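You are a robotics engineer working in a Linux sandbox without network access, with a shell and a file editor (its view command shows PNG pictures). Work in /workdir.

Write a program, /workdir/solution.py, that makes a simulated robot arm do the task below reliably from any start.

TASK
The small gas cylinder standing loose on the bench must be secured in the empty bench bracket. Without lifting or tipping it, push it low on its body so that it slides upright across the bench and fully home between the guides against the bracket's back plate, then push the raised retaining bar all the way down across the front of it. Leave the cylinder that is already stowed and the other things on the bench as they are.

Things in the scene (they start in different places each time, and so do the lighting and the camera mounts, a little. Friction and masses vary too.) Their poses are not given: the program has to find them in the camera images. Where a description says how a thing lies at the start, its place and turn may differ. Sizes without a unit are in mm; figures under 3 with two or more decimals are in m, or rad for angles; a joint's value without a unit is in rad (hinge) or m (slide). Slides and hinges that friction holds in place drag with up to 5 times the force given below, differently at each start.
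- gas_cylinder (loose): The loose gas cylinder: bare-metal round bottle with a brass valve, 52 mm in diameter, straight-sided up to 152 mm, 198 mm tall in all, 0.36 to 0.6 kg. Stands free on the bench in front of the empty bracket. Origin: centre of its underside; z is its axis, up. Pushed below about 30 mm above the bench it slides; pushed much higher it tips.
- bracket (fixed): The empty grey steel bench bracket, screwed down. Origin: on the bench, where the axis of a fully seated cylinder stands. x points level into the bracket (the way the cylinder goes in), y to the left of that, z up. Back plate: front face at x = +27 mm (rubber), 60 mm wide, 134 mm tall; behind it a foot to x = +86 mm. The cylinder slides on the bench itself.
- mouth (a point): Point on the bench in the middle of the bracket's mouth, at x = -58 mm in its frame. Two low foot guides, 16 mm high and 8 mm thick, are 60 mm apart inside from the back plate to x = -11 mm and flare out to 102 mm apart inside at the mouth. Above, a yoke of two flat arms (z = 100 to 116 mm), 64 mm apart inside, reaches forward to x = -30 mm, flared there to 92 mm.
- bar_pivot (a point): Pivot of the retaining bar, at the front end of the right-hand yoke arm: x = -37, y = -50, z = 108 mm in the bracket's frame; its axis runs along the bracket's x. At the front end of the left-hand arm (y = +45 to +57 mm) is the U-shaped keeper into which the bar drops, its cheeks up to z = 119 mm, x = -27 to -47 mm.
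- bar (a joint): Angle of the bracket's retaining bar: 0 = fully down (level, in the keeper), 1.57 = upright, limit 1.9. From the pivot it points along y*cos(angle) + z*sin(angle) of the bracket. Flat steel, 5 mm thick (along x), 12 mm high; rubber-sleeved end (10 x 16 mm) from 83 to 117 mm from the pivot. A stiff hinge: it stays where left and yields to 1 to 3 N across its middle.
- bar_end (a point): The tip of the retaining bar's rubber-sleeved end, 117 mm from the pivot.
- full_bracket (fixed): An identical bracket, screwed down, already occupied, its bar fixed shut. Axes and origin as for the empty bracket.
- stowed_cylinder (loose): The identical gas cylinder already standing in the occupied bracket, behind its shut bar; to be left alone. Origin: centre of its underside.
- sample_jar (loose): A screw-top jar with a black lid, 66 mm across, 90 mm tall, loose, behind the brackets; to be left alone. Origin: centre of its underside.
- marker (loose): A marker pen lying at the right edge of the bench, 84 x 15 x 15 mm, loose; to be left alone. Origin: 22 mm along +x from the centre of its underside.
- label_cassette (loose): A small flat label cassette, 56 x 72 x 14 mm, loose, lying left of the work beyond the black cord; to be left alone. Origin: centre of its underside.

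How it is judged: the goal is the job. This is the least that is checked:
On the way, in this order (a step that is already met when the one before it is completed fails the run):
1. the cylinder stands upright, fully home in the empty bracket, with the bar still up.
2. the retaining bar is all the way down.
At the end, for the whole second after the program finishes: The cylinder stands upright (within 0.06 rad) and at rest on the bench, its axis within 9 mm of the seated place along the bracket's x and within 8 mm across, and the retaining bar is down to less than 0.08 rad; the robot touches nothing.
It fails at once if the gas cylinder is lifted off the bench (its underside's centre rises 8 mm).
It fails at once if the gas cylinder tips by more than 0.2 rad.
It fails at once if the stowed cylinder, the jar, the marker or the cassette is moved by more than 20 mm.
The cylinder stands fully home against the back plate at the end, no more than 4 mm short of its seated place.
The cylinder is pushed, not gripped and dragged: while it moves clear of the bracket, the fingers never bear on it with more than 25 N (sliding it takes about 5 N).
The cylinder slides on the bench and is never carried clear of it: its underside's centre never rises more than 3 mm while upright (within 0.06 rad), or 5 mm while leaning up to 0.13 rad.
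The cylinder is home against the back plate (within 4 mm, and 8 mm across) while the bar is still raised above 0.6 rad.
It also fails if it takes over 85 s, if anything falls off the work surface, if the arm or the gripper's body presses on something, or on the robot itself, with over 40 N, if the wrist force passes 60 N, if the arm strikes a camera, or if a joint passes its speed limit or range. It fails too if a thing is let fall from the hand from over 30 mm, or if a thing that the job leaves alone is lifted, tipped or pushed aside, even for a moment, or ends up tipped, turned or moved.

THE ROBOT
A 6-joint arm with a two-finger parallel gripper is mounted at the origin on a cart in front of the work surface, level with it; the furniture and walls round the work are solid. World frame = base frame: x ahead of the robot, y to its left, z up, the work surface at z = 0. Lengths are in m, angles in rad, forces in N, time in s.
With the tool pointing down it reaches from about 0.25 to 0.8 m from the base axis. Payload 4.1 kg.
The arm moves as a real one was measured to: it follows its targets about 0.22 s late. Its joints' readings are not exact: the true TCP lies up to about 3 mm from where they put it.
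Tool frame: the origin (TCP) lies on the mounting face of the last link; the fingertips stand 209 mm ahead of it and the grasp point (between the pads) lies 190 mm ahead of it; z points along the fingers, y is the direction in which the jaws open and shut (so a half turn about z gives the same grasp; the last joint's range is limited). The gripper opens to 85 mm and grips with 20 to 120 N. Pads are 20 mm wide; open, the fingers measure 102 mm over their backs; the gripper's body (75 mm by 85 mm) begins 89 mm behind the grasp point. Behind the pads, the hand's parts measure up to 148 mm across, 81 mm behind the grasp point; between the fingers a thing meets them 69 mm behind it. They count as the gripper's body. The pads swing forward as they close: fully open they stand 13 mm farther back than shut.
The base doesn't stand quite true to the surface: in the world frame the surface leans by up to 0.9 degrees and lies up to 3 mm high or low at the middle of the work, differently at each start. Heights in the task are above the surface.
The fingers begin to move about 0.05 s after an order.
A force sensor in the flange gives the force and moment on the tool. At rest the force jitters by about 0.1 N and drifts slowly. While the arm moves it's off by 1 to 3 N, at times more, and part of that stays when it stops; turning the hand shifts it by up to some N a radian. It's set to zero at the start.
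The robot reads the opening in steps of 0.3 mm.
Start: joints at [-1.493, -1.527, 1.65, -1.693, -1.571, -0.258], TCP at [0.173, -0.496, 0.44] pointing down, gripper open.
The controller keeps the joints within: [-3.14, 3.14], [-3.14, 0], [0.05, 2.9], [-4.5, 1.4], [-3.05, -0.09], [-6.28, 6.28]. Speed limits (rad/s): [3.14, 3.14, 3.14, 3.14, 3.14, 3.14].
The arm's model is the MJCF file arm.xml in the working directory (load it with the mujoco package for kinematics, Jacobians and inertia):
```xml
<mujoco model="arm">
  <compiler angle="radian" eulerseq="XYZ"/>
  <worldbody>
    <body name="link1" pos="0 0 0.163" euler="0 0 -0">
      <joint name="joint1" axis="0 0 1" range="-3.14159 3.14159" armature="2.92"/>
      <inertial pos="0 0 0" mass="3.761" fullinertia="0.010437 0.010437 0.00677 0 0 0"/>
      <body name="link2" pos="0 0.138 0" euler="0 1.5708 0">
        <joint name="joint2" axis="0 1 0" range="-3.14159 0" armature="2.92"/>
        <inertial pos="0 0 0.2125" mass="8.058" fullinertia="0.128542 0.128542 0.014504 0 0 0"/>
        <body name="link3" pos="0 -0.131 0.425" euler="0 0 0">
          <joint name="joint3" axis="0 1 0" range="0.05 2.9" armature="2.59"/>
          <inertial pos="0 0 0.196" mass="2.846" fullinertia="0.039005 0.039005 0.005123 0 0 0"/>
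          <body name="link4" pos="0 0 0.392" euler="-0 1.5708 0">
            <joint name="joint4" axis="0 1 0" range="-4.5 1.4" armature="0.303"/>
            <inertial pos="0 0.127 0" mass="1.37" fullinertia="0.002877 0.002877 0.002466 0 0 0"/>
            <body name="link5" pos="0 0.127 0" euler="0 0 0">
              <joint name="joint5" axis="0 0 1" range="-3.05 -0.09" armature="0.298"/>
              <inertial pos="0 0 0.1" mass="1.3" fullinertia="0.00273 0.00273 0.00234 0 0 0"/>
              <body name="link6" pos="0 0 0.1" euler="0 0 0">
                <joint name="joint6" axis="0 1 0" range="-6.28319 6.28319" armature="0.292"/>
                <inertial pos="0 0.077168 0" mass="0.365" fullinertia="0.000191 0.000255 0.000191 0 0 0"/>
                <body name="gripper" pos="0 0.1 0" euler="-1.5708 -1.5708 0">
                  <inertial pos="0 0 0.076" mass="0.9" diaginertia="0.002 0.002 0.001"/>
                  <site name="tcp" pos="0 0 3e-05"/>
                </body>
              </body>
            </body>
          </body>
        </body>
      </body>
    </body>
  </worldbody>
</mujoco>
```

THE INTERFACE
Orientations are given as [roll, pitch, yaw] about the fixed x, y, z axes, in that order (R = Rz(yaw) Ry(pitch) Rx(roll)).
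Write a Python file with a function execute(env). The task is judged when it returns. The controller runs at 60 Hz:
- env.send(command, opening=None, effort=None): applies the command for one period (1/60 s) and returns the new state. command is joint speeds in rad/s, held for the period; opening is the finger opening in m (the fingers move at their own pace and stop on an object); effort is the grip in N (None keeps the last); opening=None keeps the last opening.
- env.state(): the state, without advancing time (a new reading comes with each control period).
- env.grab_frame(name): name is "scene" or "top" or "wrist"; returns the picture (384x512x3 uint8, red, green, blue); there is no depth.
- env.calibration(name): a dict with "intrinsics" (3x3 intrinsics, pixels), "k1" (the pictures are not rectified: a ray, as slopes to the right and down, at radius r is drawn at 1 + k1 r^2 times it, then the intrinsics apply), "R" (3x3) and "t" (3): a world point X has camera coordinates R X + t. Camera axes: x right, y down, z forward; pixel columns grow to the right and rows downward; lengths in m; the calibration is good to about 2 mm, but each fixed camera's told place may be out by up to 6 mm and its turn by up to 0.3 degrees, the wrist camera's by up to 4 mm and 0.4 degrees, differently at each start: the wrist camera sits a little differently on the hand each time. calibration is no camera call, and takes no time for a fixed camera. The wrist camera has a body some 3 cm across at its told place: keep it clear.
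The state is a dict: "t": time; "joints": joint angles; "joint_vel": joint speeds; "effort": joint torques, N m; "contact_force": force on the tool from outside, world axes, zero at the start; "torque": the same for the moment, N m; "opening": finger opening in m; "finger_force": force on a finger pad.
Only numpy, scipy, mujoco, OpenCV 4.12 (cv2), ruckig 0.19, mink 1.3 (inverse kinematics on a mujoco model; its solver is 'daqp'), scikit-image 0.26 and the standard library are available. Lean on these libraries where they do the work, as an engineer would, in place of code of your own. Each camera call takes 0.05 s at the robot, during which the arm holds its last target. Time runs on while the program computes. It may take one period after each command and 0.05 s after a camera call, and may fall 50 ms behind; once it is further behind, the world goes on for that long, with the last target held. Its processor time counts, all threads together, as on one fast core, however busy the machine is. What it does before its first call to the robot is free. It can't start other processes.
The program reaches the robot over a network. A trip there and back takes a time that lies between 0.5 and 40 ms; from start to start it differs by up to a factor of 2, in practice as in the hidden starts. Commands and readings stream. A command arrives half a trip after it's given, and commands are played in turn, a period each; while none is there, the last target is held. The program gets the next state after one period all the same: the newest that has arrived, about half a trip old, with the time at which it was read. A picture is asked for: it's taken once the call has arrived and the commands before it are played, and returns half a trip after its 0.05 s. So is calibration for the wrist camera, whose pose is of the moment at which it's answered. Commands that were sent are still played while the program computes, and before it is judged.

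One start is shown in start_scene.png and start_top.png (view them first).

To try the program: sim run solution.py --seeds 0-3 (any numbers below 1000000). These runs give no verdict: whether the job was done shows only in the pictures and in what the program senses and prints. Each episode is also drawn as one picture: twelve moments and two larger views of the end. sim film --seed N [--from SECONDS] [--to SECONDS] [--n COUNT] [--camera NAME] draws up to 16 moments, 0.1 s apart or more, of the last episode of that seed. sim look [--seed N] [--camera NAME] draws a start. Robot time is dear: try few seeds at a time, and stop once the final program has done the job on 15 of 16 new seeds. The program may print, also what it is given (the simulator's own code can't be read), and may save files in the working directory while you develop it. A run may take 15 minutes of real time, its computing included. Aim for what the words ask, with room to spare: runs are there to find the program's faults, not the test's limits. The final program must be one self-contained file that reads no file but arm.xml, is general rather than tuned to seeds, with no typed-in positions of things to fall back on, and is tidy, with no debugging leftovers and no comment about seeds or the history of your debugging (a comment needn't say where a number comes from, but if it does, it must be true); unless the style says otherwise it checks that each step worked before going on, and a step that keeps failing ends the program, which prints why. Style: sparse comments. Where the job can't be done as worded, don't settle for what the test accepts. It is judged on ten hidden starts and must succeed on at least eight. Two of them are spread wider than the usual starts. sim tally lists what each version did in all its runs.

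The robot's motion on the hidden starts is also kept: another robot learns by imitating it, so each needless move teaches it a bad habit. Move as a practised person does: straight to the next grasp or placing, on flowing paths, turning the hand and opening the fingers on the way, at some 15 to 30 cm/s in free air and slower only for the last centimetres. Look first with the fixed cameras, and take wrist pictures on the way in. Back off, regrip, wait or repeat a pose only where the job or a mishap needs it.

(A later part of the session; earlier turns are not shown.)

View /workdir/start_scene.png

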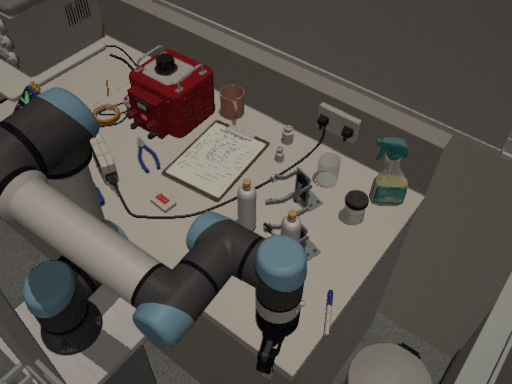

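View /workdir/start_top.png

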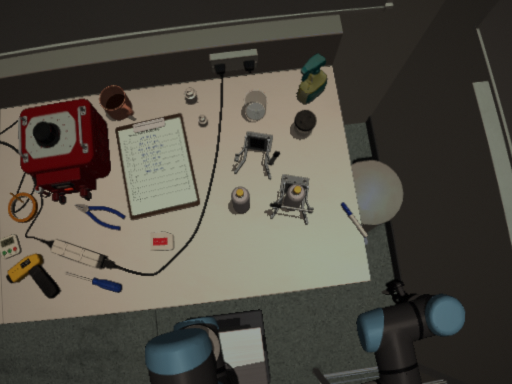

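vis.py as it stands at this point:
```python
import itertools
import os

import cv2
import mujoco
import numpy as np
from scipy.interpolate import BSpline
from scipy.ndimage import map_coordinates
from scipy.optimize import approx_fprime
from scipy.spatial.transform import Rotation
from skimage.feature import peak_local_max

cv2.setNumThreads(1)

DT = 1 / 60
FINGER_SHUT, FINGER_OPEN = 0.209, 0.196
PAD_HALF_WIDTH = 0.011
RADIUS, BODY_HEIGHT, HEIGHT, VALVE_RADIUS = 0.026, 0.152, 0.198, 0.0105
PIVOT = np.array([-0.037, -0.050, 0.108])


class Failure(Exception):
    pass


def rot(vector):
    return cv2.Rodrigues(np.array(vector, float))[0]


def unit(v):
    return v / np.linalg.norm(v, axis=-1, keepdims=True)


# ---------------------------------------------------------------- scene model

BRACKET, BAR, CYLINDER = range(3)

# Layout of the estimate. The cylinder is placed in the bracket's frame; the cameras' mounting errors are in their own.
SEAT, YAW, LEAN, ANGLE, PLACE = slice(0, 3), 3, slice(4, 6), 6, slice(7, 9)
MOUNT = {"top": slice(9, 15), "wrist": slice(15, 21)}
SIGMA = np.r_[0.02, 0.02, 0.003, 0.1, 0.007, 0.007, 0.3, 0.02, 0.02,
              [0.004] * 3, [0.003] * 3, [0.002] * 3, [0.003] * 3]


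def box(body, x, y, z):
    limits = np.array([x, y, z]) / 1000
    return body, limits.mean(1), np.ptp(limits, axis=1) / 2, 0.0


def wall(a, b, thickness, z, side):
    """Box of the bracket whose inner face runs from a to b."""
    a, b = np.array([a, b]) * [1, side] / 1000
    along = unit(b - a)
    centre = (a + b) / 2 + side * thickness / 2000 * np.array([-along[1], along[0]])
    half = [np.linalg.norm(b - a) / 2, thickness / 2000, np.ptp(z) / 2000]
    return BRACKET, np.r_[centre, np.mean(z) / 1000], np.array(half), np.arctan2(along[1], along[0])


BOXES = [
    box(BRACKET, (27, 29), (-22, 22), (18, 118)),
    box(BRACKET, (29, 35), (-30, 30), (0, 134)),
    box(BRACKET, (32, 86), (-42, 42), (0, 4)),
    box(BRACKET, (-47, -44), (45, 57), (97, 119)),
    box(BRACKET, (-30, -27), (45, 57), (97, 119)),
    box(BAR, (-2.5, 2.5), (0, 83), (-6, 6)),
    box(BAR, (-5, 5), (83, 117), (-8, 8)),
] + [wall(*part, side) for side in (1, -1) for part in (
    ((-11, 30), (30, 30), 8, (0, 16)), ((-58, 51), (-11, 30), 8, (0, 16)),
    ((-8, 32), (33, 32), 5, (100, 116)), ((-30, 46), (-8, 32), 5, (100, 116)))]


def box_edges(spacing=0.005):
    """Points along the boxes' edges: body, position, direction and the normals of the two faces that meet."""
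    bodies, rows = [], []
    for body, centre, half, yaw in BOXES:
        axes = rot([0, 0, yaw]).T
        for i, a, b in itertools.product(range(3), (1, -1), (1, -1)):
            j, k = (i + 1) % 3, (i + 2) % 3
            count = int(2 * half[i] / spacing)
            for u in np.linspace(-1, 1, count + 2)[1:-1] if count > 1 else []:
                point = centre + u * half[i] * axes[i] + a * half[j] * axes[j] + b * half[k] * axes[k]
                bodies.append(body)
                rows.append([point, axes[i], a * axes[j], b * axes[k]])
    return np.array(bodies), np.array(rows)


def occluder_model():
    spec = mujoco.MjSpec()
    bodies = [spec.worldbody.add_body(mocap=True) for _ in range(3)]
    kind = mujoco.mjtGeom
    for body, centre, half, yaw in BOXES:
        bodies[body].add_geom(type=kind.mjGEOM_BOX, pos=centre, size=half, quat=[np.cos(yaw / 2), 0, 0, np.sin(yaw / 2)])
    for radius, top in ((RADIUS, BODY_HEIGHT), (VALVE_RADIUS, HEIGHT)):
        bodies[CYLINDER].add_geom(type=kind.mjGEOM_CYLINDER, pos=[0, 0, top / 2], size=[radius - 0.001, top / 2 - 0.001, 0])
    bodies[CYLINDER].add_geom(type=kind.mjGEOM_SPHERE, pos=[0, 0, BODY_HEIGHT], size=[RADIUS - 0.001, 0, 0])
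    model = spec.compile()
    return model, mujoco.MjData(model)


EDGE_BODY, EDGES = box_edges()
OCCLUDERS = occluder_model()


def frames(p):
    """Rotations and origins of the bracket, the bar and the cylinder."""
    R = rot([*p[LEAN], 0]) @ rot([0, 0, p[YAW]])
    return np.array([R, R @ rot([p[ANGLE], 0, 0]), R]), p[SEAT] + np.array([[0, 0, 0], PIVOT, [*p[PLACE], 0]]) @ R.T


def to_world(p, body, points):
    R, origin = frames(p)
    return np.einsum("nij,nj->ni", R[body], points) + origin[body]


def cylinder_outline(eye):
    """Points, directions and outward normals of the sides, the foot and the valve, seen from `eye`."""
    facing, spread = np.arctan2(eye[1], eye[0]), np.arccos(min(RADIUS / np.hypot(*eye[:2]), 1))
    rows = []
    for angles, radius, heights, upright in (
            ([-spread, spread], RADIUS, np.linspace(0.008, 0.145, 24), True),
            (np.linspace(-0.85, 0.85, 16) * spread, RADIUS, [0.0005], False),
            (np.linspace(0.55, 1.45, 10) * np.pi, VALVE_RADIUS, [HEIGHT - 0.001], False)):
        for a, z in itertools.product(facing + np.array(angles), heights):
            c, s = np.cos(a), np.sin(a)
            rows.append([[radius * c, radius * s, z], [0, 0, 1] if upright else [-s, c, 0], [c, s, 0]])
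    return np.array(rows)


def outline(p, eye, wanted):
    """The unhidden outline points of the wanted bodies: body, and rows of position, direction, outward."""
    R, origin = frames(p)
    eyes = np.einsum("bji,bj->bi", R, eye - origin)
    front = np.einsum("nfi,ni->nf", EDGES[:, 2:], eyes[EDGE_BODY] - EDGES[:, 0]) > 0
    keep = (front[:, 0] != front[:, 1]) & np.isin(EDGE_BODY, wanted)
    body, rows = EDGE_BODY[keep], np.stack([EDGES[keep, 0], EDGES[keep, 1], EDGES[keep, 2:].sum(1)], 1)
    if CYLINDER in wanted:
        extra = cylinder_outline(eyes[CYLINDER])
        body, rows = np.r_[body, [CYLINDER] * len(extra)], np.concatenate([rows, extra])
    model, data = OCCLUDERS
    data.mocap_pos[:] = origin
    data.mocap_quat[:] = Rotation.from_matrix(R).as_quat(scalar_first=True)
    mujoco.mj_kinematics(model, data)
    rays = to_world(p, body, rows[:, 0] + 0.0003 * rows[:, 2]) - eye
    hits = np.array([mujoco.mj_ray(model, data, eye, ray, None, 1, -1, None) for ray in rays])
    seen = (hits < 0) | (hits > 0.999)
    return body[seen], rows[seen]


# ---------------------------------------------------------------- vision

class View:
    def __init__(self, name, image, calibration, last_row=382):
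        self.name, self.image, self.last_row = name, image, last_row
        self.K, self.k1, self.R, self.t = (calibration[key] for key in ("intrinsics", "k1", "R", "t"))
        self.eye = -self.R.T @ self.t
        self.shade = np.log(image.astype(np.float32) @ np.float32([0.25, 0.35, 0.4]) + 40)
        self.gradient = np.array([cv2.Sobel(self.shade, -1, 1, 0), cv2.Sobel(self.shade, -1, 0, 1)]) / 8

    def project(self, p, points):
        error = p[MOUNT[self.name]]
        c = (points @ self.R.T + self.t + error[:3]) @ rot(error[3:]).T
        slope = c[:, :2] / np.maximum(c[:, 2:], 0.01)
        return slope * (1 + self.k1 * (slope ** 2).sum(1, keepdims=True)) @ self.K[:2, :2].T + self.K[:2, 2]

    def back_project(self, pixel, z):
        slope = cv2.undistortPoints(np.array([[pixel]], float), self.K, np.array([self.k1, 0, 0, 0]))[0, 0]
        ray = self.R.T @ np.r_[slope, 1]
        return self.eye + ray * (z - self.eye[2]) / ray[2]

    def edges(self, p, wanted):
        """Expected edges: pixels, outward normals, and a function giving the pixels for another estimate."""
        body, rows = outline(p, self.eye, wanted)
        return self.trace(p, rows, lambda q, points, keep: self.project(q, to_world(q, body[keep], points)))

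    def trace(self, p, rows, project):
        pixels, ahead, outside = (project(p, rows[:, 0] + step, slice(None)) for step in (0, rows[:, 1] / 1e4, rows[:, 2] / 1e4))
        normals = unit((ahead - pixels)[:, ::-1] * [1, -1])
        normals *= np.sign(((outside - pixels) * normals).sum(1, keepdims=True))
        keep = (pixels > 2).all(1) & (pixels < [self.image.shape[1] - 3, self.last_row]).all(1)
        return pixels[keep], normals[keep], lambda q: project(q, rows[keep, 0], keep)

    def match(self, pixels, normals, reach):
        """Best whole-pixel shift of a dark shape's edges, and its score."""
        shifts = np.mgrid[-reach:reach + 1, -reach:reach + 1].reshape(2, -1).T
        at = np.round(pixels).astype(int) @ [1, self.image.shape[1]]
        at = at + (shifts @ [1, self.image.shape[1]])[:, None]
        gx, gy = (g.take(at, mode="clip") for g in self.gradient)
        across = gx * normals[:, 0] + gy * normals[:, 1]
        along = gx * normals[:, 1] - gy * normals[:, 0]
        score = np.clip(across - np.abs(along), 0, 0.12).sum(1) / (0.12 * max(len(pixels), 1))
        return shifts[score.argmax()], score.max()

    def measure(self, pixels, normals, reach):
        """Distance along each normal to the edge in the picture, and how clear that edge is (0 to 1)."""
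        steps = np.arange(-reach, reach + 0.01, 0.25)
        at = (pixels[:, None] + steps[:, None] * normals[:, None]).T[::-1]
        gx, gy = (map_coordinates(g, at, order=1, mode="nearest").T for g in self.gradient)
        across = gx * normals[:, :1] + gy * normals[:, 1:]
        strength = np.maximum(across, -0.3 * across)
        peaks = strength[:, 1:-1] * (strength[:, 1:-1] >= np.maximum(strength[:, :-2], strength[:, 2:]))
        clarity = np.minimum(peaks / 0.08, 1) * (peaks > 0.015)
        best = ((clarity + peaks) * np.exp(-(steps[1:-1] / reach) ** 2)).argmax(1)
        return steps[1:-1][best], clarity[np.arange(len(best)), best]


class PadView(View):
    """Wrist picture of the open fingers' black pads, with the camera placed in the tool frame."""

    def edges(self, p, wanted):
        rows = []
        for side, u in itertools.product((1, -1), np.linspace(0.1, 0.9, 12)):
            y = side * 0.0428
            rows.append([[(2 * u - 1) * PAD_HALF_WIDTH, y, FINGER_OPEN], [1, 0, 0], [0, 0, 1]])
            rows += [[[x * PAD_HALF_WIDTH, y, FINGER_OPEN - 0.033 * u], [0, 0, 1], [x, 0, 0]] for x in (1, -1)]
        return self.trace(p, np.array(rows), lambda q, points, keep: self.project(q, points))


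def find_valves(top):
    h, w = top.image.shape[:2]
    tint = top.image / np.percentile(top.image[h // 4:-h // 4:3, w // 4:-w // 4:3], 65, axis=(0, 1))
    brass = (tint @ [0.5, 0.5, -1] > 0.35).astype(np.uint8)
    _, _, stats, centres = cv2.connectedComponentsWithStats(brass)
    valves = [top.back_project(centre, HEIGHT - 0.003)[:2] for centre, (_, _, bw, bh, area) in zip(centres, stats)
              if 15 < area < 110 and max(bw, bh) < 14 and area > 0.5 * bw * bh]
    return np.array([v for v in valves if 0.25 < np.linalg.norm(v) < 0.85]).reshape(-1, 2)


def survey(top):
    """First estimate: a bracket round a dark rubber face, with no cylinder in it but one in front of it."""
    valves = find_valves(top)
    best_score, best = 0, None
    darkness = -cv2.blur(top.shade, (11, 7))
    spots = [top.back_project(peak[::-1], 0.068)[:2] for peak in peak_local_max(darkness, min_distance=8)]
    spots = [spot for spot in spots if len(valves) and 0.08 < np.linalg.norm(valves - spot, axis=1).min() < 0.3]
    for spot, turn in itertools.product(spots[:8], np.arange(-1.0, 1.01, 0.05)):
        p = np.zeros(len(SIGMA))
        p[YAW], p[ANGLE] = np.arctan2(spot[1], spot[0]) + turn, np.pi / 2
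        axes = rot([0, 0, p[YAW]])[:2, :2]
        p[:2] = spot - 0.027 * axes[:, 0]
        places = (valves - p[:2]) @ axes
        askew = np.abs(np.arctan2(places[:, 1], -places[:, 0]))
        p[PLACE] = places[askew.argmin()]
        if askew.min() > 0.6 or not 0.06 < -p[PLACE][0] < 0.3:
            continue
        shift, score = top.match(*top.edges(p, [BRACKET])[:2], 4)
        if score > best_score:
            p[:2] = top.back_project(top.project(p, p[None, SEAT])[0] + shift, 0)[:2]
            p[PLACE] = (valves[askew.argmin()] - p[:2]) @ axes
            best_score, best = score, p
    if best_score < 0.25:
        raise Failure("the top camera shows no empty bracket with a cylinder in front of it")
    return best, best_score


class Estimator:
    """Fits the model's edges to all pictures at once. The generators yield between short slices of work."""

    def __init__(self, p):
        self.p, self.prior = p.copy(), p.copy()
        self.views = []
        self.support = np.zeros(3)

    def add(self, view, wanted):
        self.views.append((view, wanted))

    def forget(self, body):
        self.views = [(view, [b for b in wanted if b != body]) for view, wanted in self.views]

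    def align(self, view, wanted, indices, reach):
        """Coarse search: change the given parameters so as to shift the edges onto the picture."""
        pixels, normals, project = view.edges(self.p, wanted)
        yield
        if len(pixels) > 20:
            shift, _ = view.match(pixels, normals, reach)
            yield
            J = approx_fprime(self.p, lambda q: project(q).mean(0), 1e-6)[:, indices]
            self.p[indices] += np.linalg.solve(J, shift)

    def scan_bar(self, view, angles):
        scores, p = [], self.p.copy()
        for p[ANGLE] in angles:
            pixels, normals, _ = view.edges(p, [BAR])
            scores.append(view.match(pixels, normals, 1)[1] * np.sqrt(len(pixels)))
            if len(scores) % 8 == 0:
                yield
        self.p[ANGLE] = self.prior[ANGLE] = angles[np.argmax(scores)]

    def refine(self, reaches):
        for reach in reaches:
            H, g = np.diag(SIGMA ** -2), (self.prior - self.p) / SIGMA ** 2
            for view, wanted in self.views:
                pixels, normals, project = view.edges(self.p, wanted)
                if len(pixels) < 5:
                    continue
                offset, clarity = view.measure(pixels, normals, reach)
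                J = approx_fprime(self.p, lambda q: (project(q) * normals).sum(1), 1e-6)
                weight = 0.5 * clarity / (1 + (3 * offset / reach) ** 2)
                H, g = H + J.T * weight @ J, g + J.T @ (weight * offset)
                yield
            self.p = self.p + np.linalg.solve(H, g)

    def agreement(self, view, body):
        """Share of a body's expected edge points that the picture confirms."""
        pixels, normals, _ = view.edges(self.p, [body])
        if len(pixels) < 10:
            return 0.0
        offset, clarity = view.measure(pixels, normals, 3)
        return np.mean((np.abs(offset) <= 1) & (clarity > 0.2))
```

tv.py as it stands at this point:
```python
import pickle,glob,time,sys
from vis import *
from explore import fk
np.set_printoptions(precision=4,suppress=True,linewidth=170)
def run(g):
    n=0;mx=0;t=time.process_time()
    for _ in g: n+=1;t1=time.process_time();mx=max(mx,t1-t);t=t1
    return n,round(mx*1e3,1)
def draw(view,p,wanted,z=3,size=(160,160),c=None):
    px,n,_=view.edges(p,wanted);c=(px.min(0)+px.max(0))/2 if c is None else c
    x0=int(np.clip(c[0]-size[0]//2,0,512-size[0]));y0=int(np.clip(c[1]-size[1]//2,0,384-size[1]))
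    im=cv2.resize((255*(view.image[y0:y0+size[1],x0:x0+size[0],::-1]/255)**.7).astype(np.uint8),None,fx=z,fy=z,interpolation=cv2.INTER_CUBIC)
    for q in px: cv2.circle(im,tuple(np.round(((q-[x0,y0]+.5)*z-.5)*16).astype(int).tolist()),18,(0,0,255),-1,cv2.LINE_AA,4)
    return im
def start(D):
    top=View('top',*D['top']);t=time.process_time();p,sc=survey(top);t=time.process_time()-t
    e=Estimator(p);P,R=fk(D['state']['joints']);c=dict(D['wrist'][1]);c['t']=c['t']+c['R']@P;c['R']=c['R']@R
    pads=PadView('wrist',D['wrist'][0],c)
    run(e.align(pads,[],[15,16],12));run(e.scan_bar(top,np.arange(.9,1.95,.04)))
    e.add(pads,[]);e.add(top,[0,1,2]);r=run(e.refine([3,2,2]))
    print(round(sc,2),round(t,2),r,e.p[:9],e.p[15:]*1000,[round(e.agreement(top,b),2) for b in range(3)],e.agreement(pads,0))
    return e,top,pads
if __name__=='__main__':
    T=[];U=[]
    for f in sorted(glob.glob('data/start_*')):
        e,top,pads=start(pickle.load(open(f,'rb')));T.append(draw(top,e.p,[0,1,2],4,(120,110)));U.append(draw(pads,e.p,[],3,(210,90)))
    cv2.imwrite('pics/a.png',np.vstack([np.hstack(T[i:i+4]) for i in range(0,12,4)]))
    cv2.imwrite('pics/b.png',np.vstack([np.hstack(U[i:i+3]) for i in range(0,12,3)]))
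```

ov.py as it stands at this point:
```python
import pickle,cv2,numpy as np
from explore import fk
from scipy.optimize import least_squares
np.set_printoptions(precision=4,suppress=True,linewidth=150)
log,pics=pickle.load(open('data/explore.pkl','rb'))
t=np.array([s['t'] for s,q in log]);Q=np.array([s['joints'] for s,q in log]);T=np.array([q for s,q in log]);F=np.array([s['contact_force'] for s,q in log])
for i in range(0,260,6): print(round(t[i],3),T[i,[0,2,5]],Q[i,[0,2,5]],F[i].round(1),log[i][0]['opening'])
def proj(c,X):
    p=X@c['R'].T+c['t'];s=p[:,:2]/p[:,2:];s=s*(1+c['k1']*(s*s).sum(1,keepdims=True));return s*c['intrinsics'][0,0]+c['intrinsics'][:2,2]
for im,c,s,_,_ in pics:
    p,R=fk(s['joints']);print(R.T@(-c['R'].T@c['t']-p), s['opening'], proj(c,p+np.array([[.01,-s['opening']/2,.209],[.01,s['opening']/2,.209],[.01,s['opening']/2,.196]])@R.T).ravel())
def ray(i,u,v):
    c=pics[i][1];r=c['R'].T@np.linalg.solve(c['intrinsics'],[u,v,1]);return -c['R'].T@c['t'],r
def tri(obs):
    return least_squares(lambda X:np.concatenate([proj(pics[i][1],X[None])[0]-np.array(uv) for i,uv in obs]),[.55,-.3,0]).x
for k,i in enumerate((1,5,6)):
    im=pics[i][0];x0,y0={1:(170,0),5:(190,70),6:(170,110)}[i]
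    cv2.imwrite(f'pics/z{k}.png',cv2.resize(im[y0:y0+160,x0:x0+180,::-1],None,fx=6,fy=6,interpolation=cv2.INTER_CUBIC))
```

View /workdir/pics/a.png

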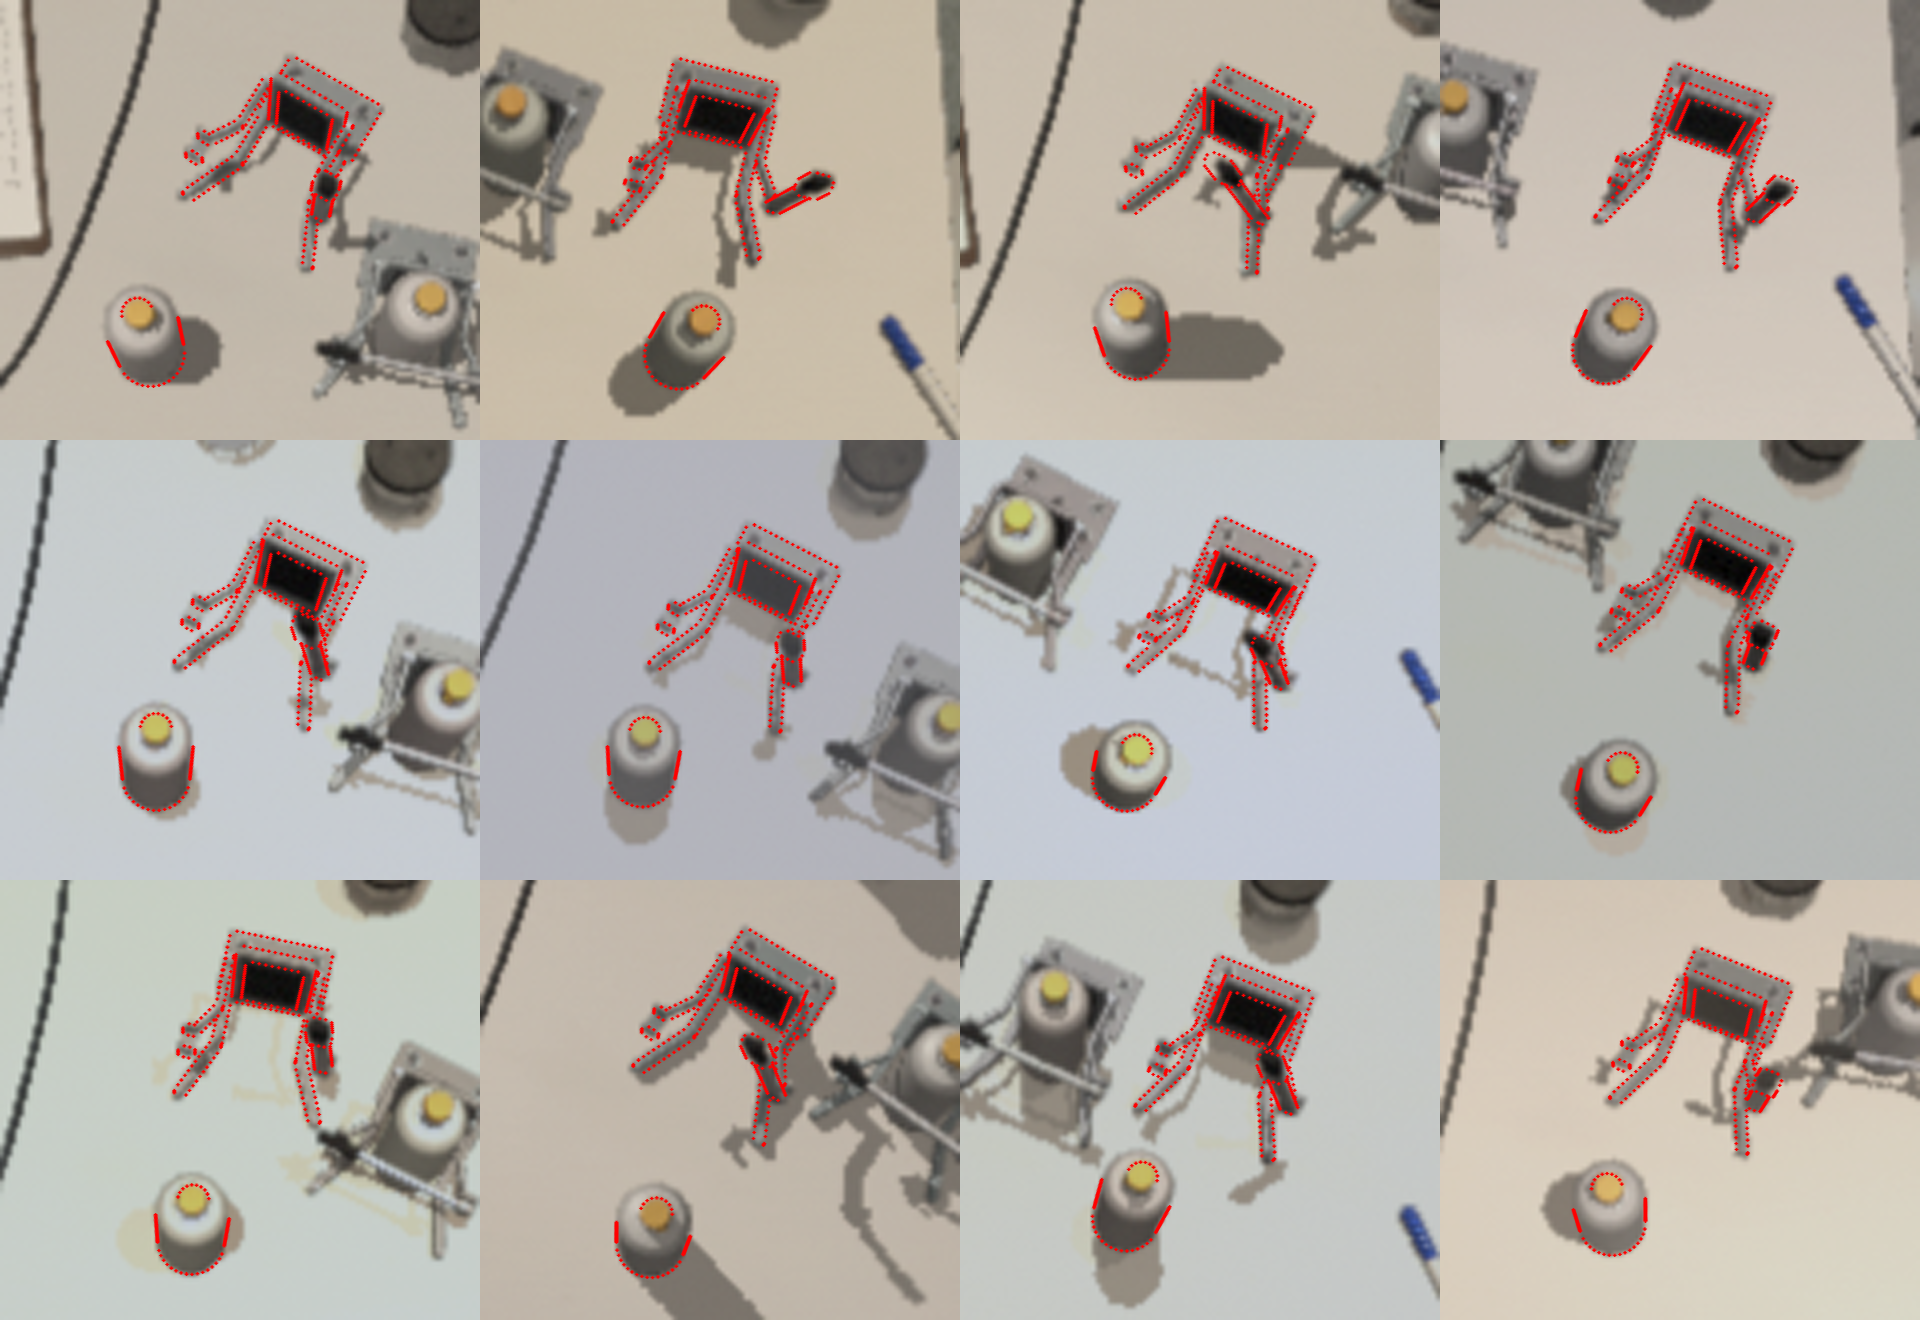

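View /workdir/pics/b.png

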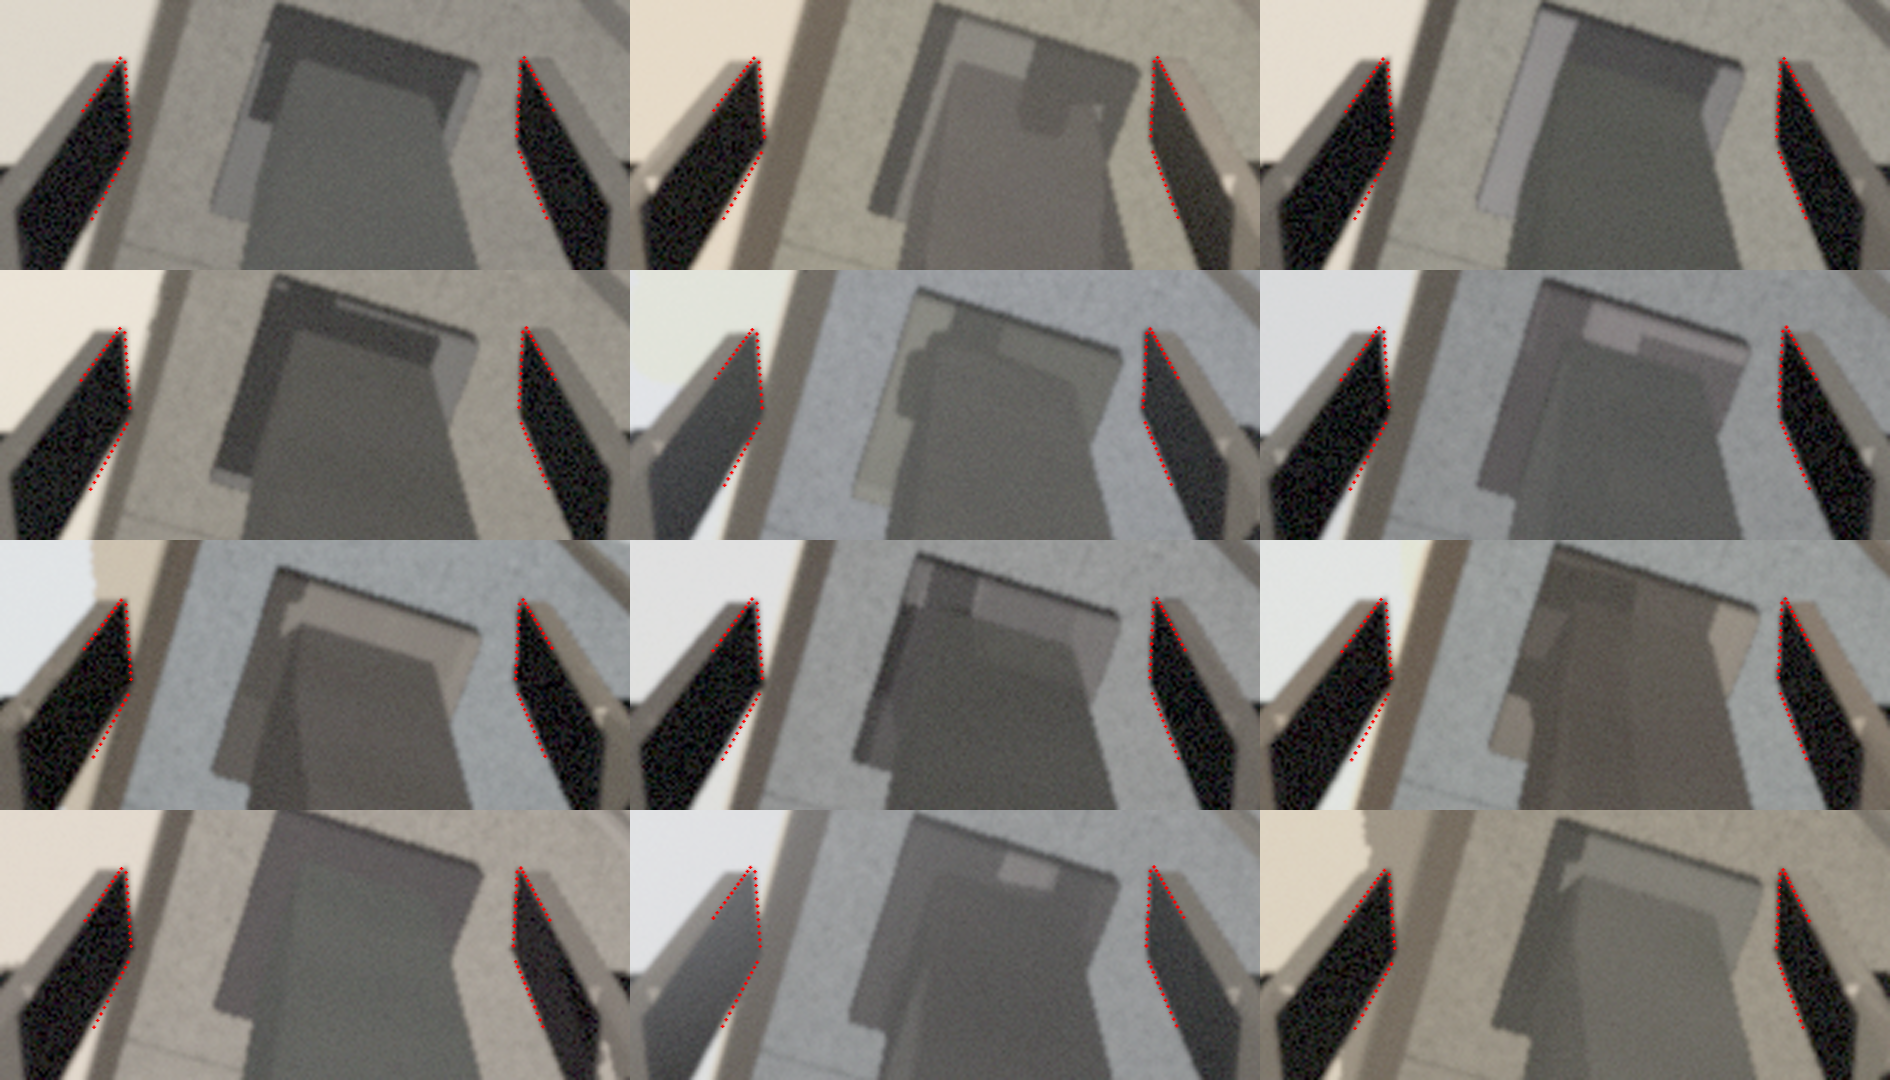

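```bash
cd /workdir; python - <<'E'
s=open('vis.py').read()
s=s.replace("PAD_HALF_WIDTH = 0.011","PAD_HALF_WIDTH = 0.010")
s=s.replace("""        self.shade = np.log(image.astype(np.float32) @ np.float32([0.25, 0.35, 0.4]) + 40)
        self.gradient = np.array([cv2.Sobel(self.shade, -1, 1, 0), cv2.Sobel(self.shade, -1, 0, 1)]) / 8
""","""        self.shade = cv2.transform(image.astype(np.float32), np.float32([[0.25, 0.35, 0.4]]))
        level = 8 * (cv2.blur(self.shade, (15, 15)) + 40)
        self.gradient = cv2.Sobel(self.shade, -1, 1, 0) / level, cv2.Sobel(self.shade, -1, 0, 1) / level
""")
open('vis.py','w').write(s)
E
python tv.py; cat > tw.py <<'E'
from tv import *
e,top,pads=start(pickle.load(open(sorted(glob.glob('data/start_*'))[3],'rb')))
log,pics=pickle.load(open('data/explore.pkl','rb'))
V=[View('wrist',im,c,208) for im,c,*_ in pics]
run(e.align(V[1],[0,2],[0,1],12));print(e.p[:9])
for i in (1,2,3,4,5,6):
    e.add(V[i],[0,1,2])
    if i==1:
        e.views.pop(1)
    print(run(e.refine([4,3,2])),e.p[:9],e.p[15:]*1000)
T=[draw(V[i],e.p,[0,1,2],4,(165,215)) for i in (1,2,3,4,5,6)]
cv2.imwrite('pics/a.png',np.vstack([np.hstack(T[i:i+3]) for i in (0,3)]))
# timing of the moving picture
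t=np.array([s['t'] for s,q in log]+[pics[0][2]['t']]);Q=np.array([s['joints'] for s,q in log]+[pics[0][2]['joints']]);o=t.argsort();t=t[o];Q=Q[o]
P,R=fk(pics[1][2]['joints']);c=dict(pics[1][1]);Rc=c['R']@R;tc=c['t']+c['R']@P
for dt in np.arange(-.1,0.01,.008):
    P,R=fk([np.interp(pics[0][2]['t']+dt,t,Q[:,j]) for j in range(6)]);c['R']=Rc@R.T;c['t']=tc-c['R']@P
    v=View('wrist',pics[0][0],c,208);px,n,_=v.edges(e.p,[0,2]);print(round(dt,3),v.match(px,n,0)[1],v.match(px,n,6))
E
python tw.py
```

View /workdir/pics/a.png

```text
0.66 0.1 (6, 4.7) [ 0.6091 -0.2016  0.0001 -0.5426 -0.0025  0.0038  1.5598 -0.1744  0.0153] [ 0.8739 -0.2711 -1.9853 -0.0472 -0.1194 -0.5908] [np.float64(0.82), np.float64(0.94), np.float64(0.82)] 1.0
0.65 0.14 (6, 4.5) [ 0.5965 -0.307  -0.0007 -0.2663  0.0004  0.0041  1.7228 -0.1425 -0.0153] [-2.6237 -0.9064 -1.7399  0.2015 -1.5389  0.112 ] [np.float64(0.75), np.float64(0.89), np.float64(0.99)] 1.0
0.59 0.11 (6, 4.7) [ 0.6088 -0.2128 -0.0001 -0.5262 -0.0033  0.0009  1.3128 -0.1478 -0.0049] [ 0.3529 -0.1177 -0.3921 -0.0127  0.3305  0.3859] [np.float64(0.75), np.float64(0.84), np.float64(0.95)] 1.0
0.63 0.12 (6, 4.9) [ 0.5835 -0.3449 -0.0001 -0.368   0.0012 -0.0071  1.6081 -0.1504  0.0152] [-0.1607 -2.316  -3.1435  0.6929 -0.2935 -0.0482] [np.float64(0.76), np.float64(0.85), np.float64(0.96)] 1.0
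0.57 0.15 (6, 4.7) [ 0.634  -0.276  -0.0003 -0.5446 -0.0026  0.0027  1.3808 -0.141   0.0301] [-0.1077 -3.8641  0.6653  1.5505 -0.1275 -0.1192] [np.float64(0.69), np.float64(0.76), np.float64(1.0)] 1.0
0.51 0.12 (6, 4.3) [ 0.6041 -0.2618  0.0002 -0.4306 -0.0018  0.0016  1.4661 -0.1348  0.022 ] [ 0.8736 -1.8361 -3.6685  0.4423  0.1972 -0.0941] [np.float64(0.68), np.float64(0.85), np.float64(1.0)] 1.0
0.58 0.09 (6, 4.5) [ 0.5007 -0.3116  0.0002 -0.4708  0.0034 -0.0026  1.3535 -0.1337  0.024 ] [ 0.6762 -5.3322 -0.9016  1.9975  0.3666  0.4142] [np.float64(0.74), np.float64(0.92), np.float64(1.0)] 1.0
0.57 0.12 (6, 4.5) [ 0.5573 -0.2901  0.0009 -0.4779  0.0045 -0.0047  1.5185 -0.1564 -0.0005] [-1.041  -2.0831 -2.434   0.6495 -0.8421 -0.1222] [np.float64(0.74), np.float64(0.96), np.float64(0.99)] 1.0
0.65 0.12 (6, 4.4) [ 0.6161 -0.2515  0.0004 -0.3127  0.001   0.0008  1.4619 -0.1666  0.02  ] [-1.4463 -1.5704 -2.0913  0.4352 -0.5975  0.6517] [np.float64(0.79), np.float64(0.96), np.float64(1.0)] 1.0
0.54 0.08 (6, 4.3) [ 0.5415 -0.2472  0.     -0.5414 -0.0033 -0.0009  1.3184 -0.163  -0.0252] [ 1.0041 -0.0139  0.1408 -0.0204  0.6168  0.2317] [np.float64(0.73), np.float64(0.72), np.float64(1.0)] 1.0
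0.64 0.1 (6, 4.4) [ 0.6054 -0.3017 -0.0002 -0.3053 -0.0018 -0.0006  1.3025 -0.1398  0.0331] [ 1.2876 -2.5983 -2.0368  0.872   0.6868  0.1442] [np.float64(0.73), np.float64(0.94), np.float64(1.0)] 0.9444444444444444
0.57 0.13 (6, 4.4) [ 0.5635 -0.2485 -0.0001 -0.5144  0.0036  0.0043  1.606  -0.1441  0.0191] [-2.4669 -0.7451  0.4963  0.3105 -1.2805 -0.0576] [np.float64(0.68), np.float64(0.85), np.float64(0.92)] 0.9861111111111112
0.63 0.13 (6, 4.6) [ 0.5835 -0.3449 -0.0001 -0.368   0.0012 -0.0071  1.6081 -0.1504  0.0152] [-0.1607 -2.316  -3.1435  0.6929 -0.2935 -0.0482] [np.float64(0.76), np.float64(0.85), np.float64(0.96)] 1.0
[ 0.5834 -0.3352 -0.0001 -0.368   0.0012 -0.0071  1.6081 -0.1504  0.0152]
(6, 4.9) [ 0.5892 -0.3361 -0.0068 -0.3579  0.0041 -0.0049  1.6278 -0.1537  0.0144] [ 0.0564 -2.5075 -2.727  -0.0806 -1.3756  0.1749]
(9, 4.6) [ 0.5899 -0.336  -0.0077 -0.3574  0.0051 -0.0097  1.6239 -0.1532  0.0145] [-0.1558 -2.503  -2.5613  0.2766 -0.3905 -0.2157]
(12, 4.7) [ 0.5895 -0.3358 -0.0075 -0.3559  0.0047 -0.0109  1.6216 -0.1528  0.0148] [-0.2089 -2.4676 -2.5181  0.6012 -0.1227 -0.1588]
(15, 4.7) [ 0.5898 -0.3359 -0.0077 -0.3564  0.0049 -0.0106  1.6227 -0.1531  0.0147] [-0.2191 -2.5467 -2.4827  0.1792 -0.0635 -0.1699]
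(18, 4.6) [ 0.5874 -0.3368 -0.0052 -0.3645  0.0057 -0.0128  1.6157 -0.1522  0.0146] [-0.3685 -3.1261 -0.5709 -0.0117 -1.0611 -6.8286]
(21, 4.6) [ 0.5874 -0.3374 -0.0038 -0.3676  0.0057 -0.0179  1.6118 -0.1516  0.0145] [-0.7516 -3.2469 -0.4347 -3.0618 -0.7718 -9.9554]
-0.1 0.0614729555024114 (array([ 6, -2]), np.float64(0.2811661345328587))
-0.092 0.07364651569468104 (array([ 6, -1]), np.float64(0.357149772929049))
-0.084 0.14764013289424416 (array([6, 0]), np.float64(0.5517608667204064))
-0.076 0.24773972303233263 (array([4, 0]), np.float64(0.6350129347246453))
-0.068 0.43797223104508903 (array([2, 0]), np.float64(0.7121343602188255))
-0.06 0.7489427093597164 (array([0, 0]), np.float64(0.7489427093597164))
-0.052 0.37165666656538027 (array([-2,  1]), np.float64(0.7377994963896155))
-0.044 0.2914213717837574 (array([-4,  1]), np.float64(0.6913129262071017))
-0.036 0.16580467528641685 (array([-6,  1]), np.float64(0.6315003183339435))
-0.028 0.09346064610573568 (array([-6,  1]), np.float64(0.32768011691033505))
-0.02 0.05385289254053898 (array([-6,  2]), np.float64(0.25175983396203144))
-0.012 0.03845568609786425 (array([-6,  2]), np.float64(0.17088084833723188))
-0.004 0.03873088530976312 (array([-4,  3]), np.float64(0.14360111093166908))
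0.004 0.05404762679032371 (array([-6,  3]), np.float64(0.13943755426829668))
```

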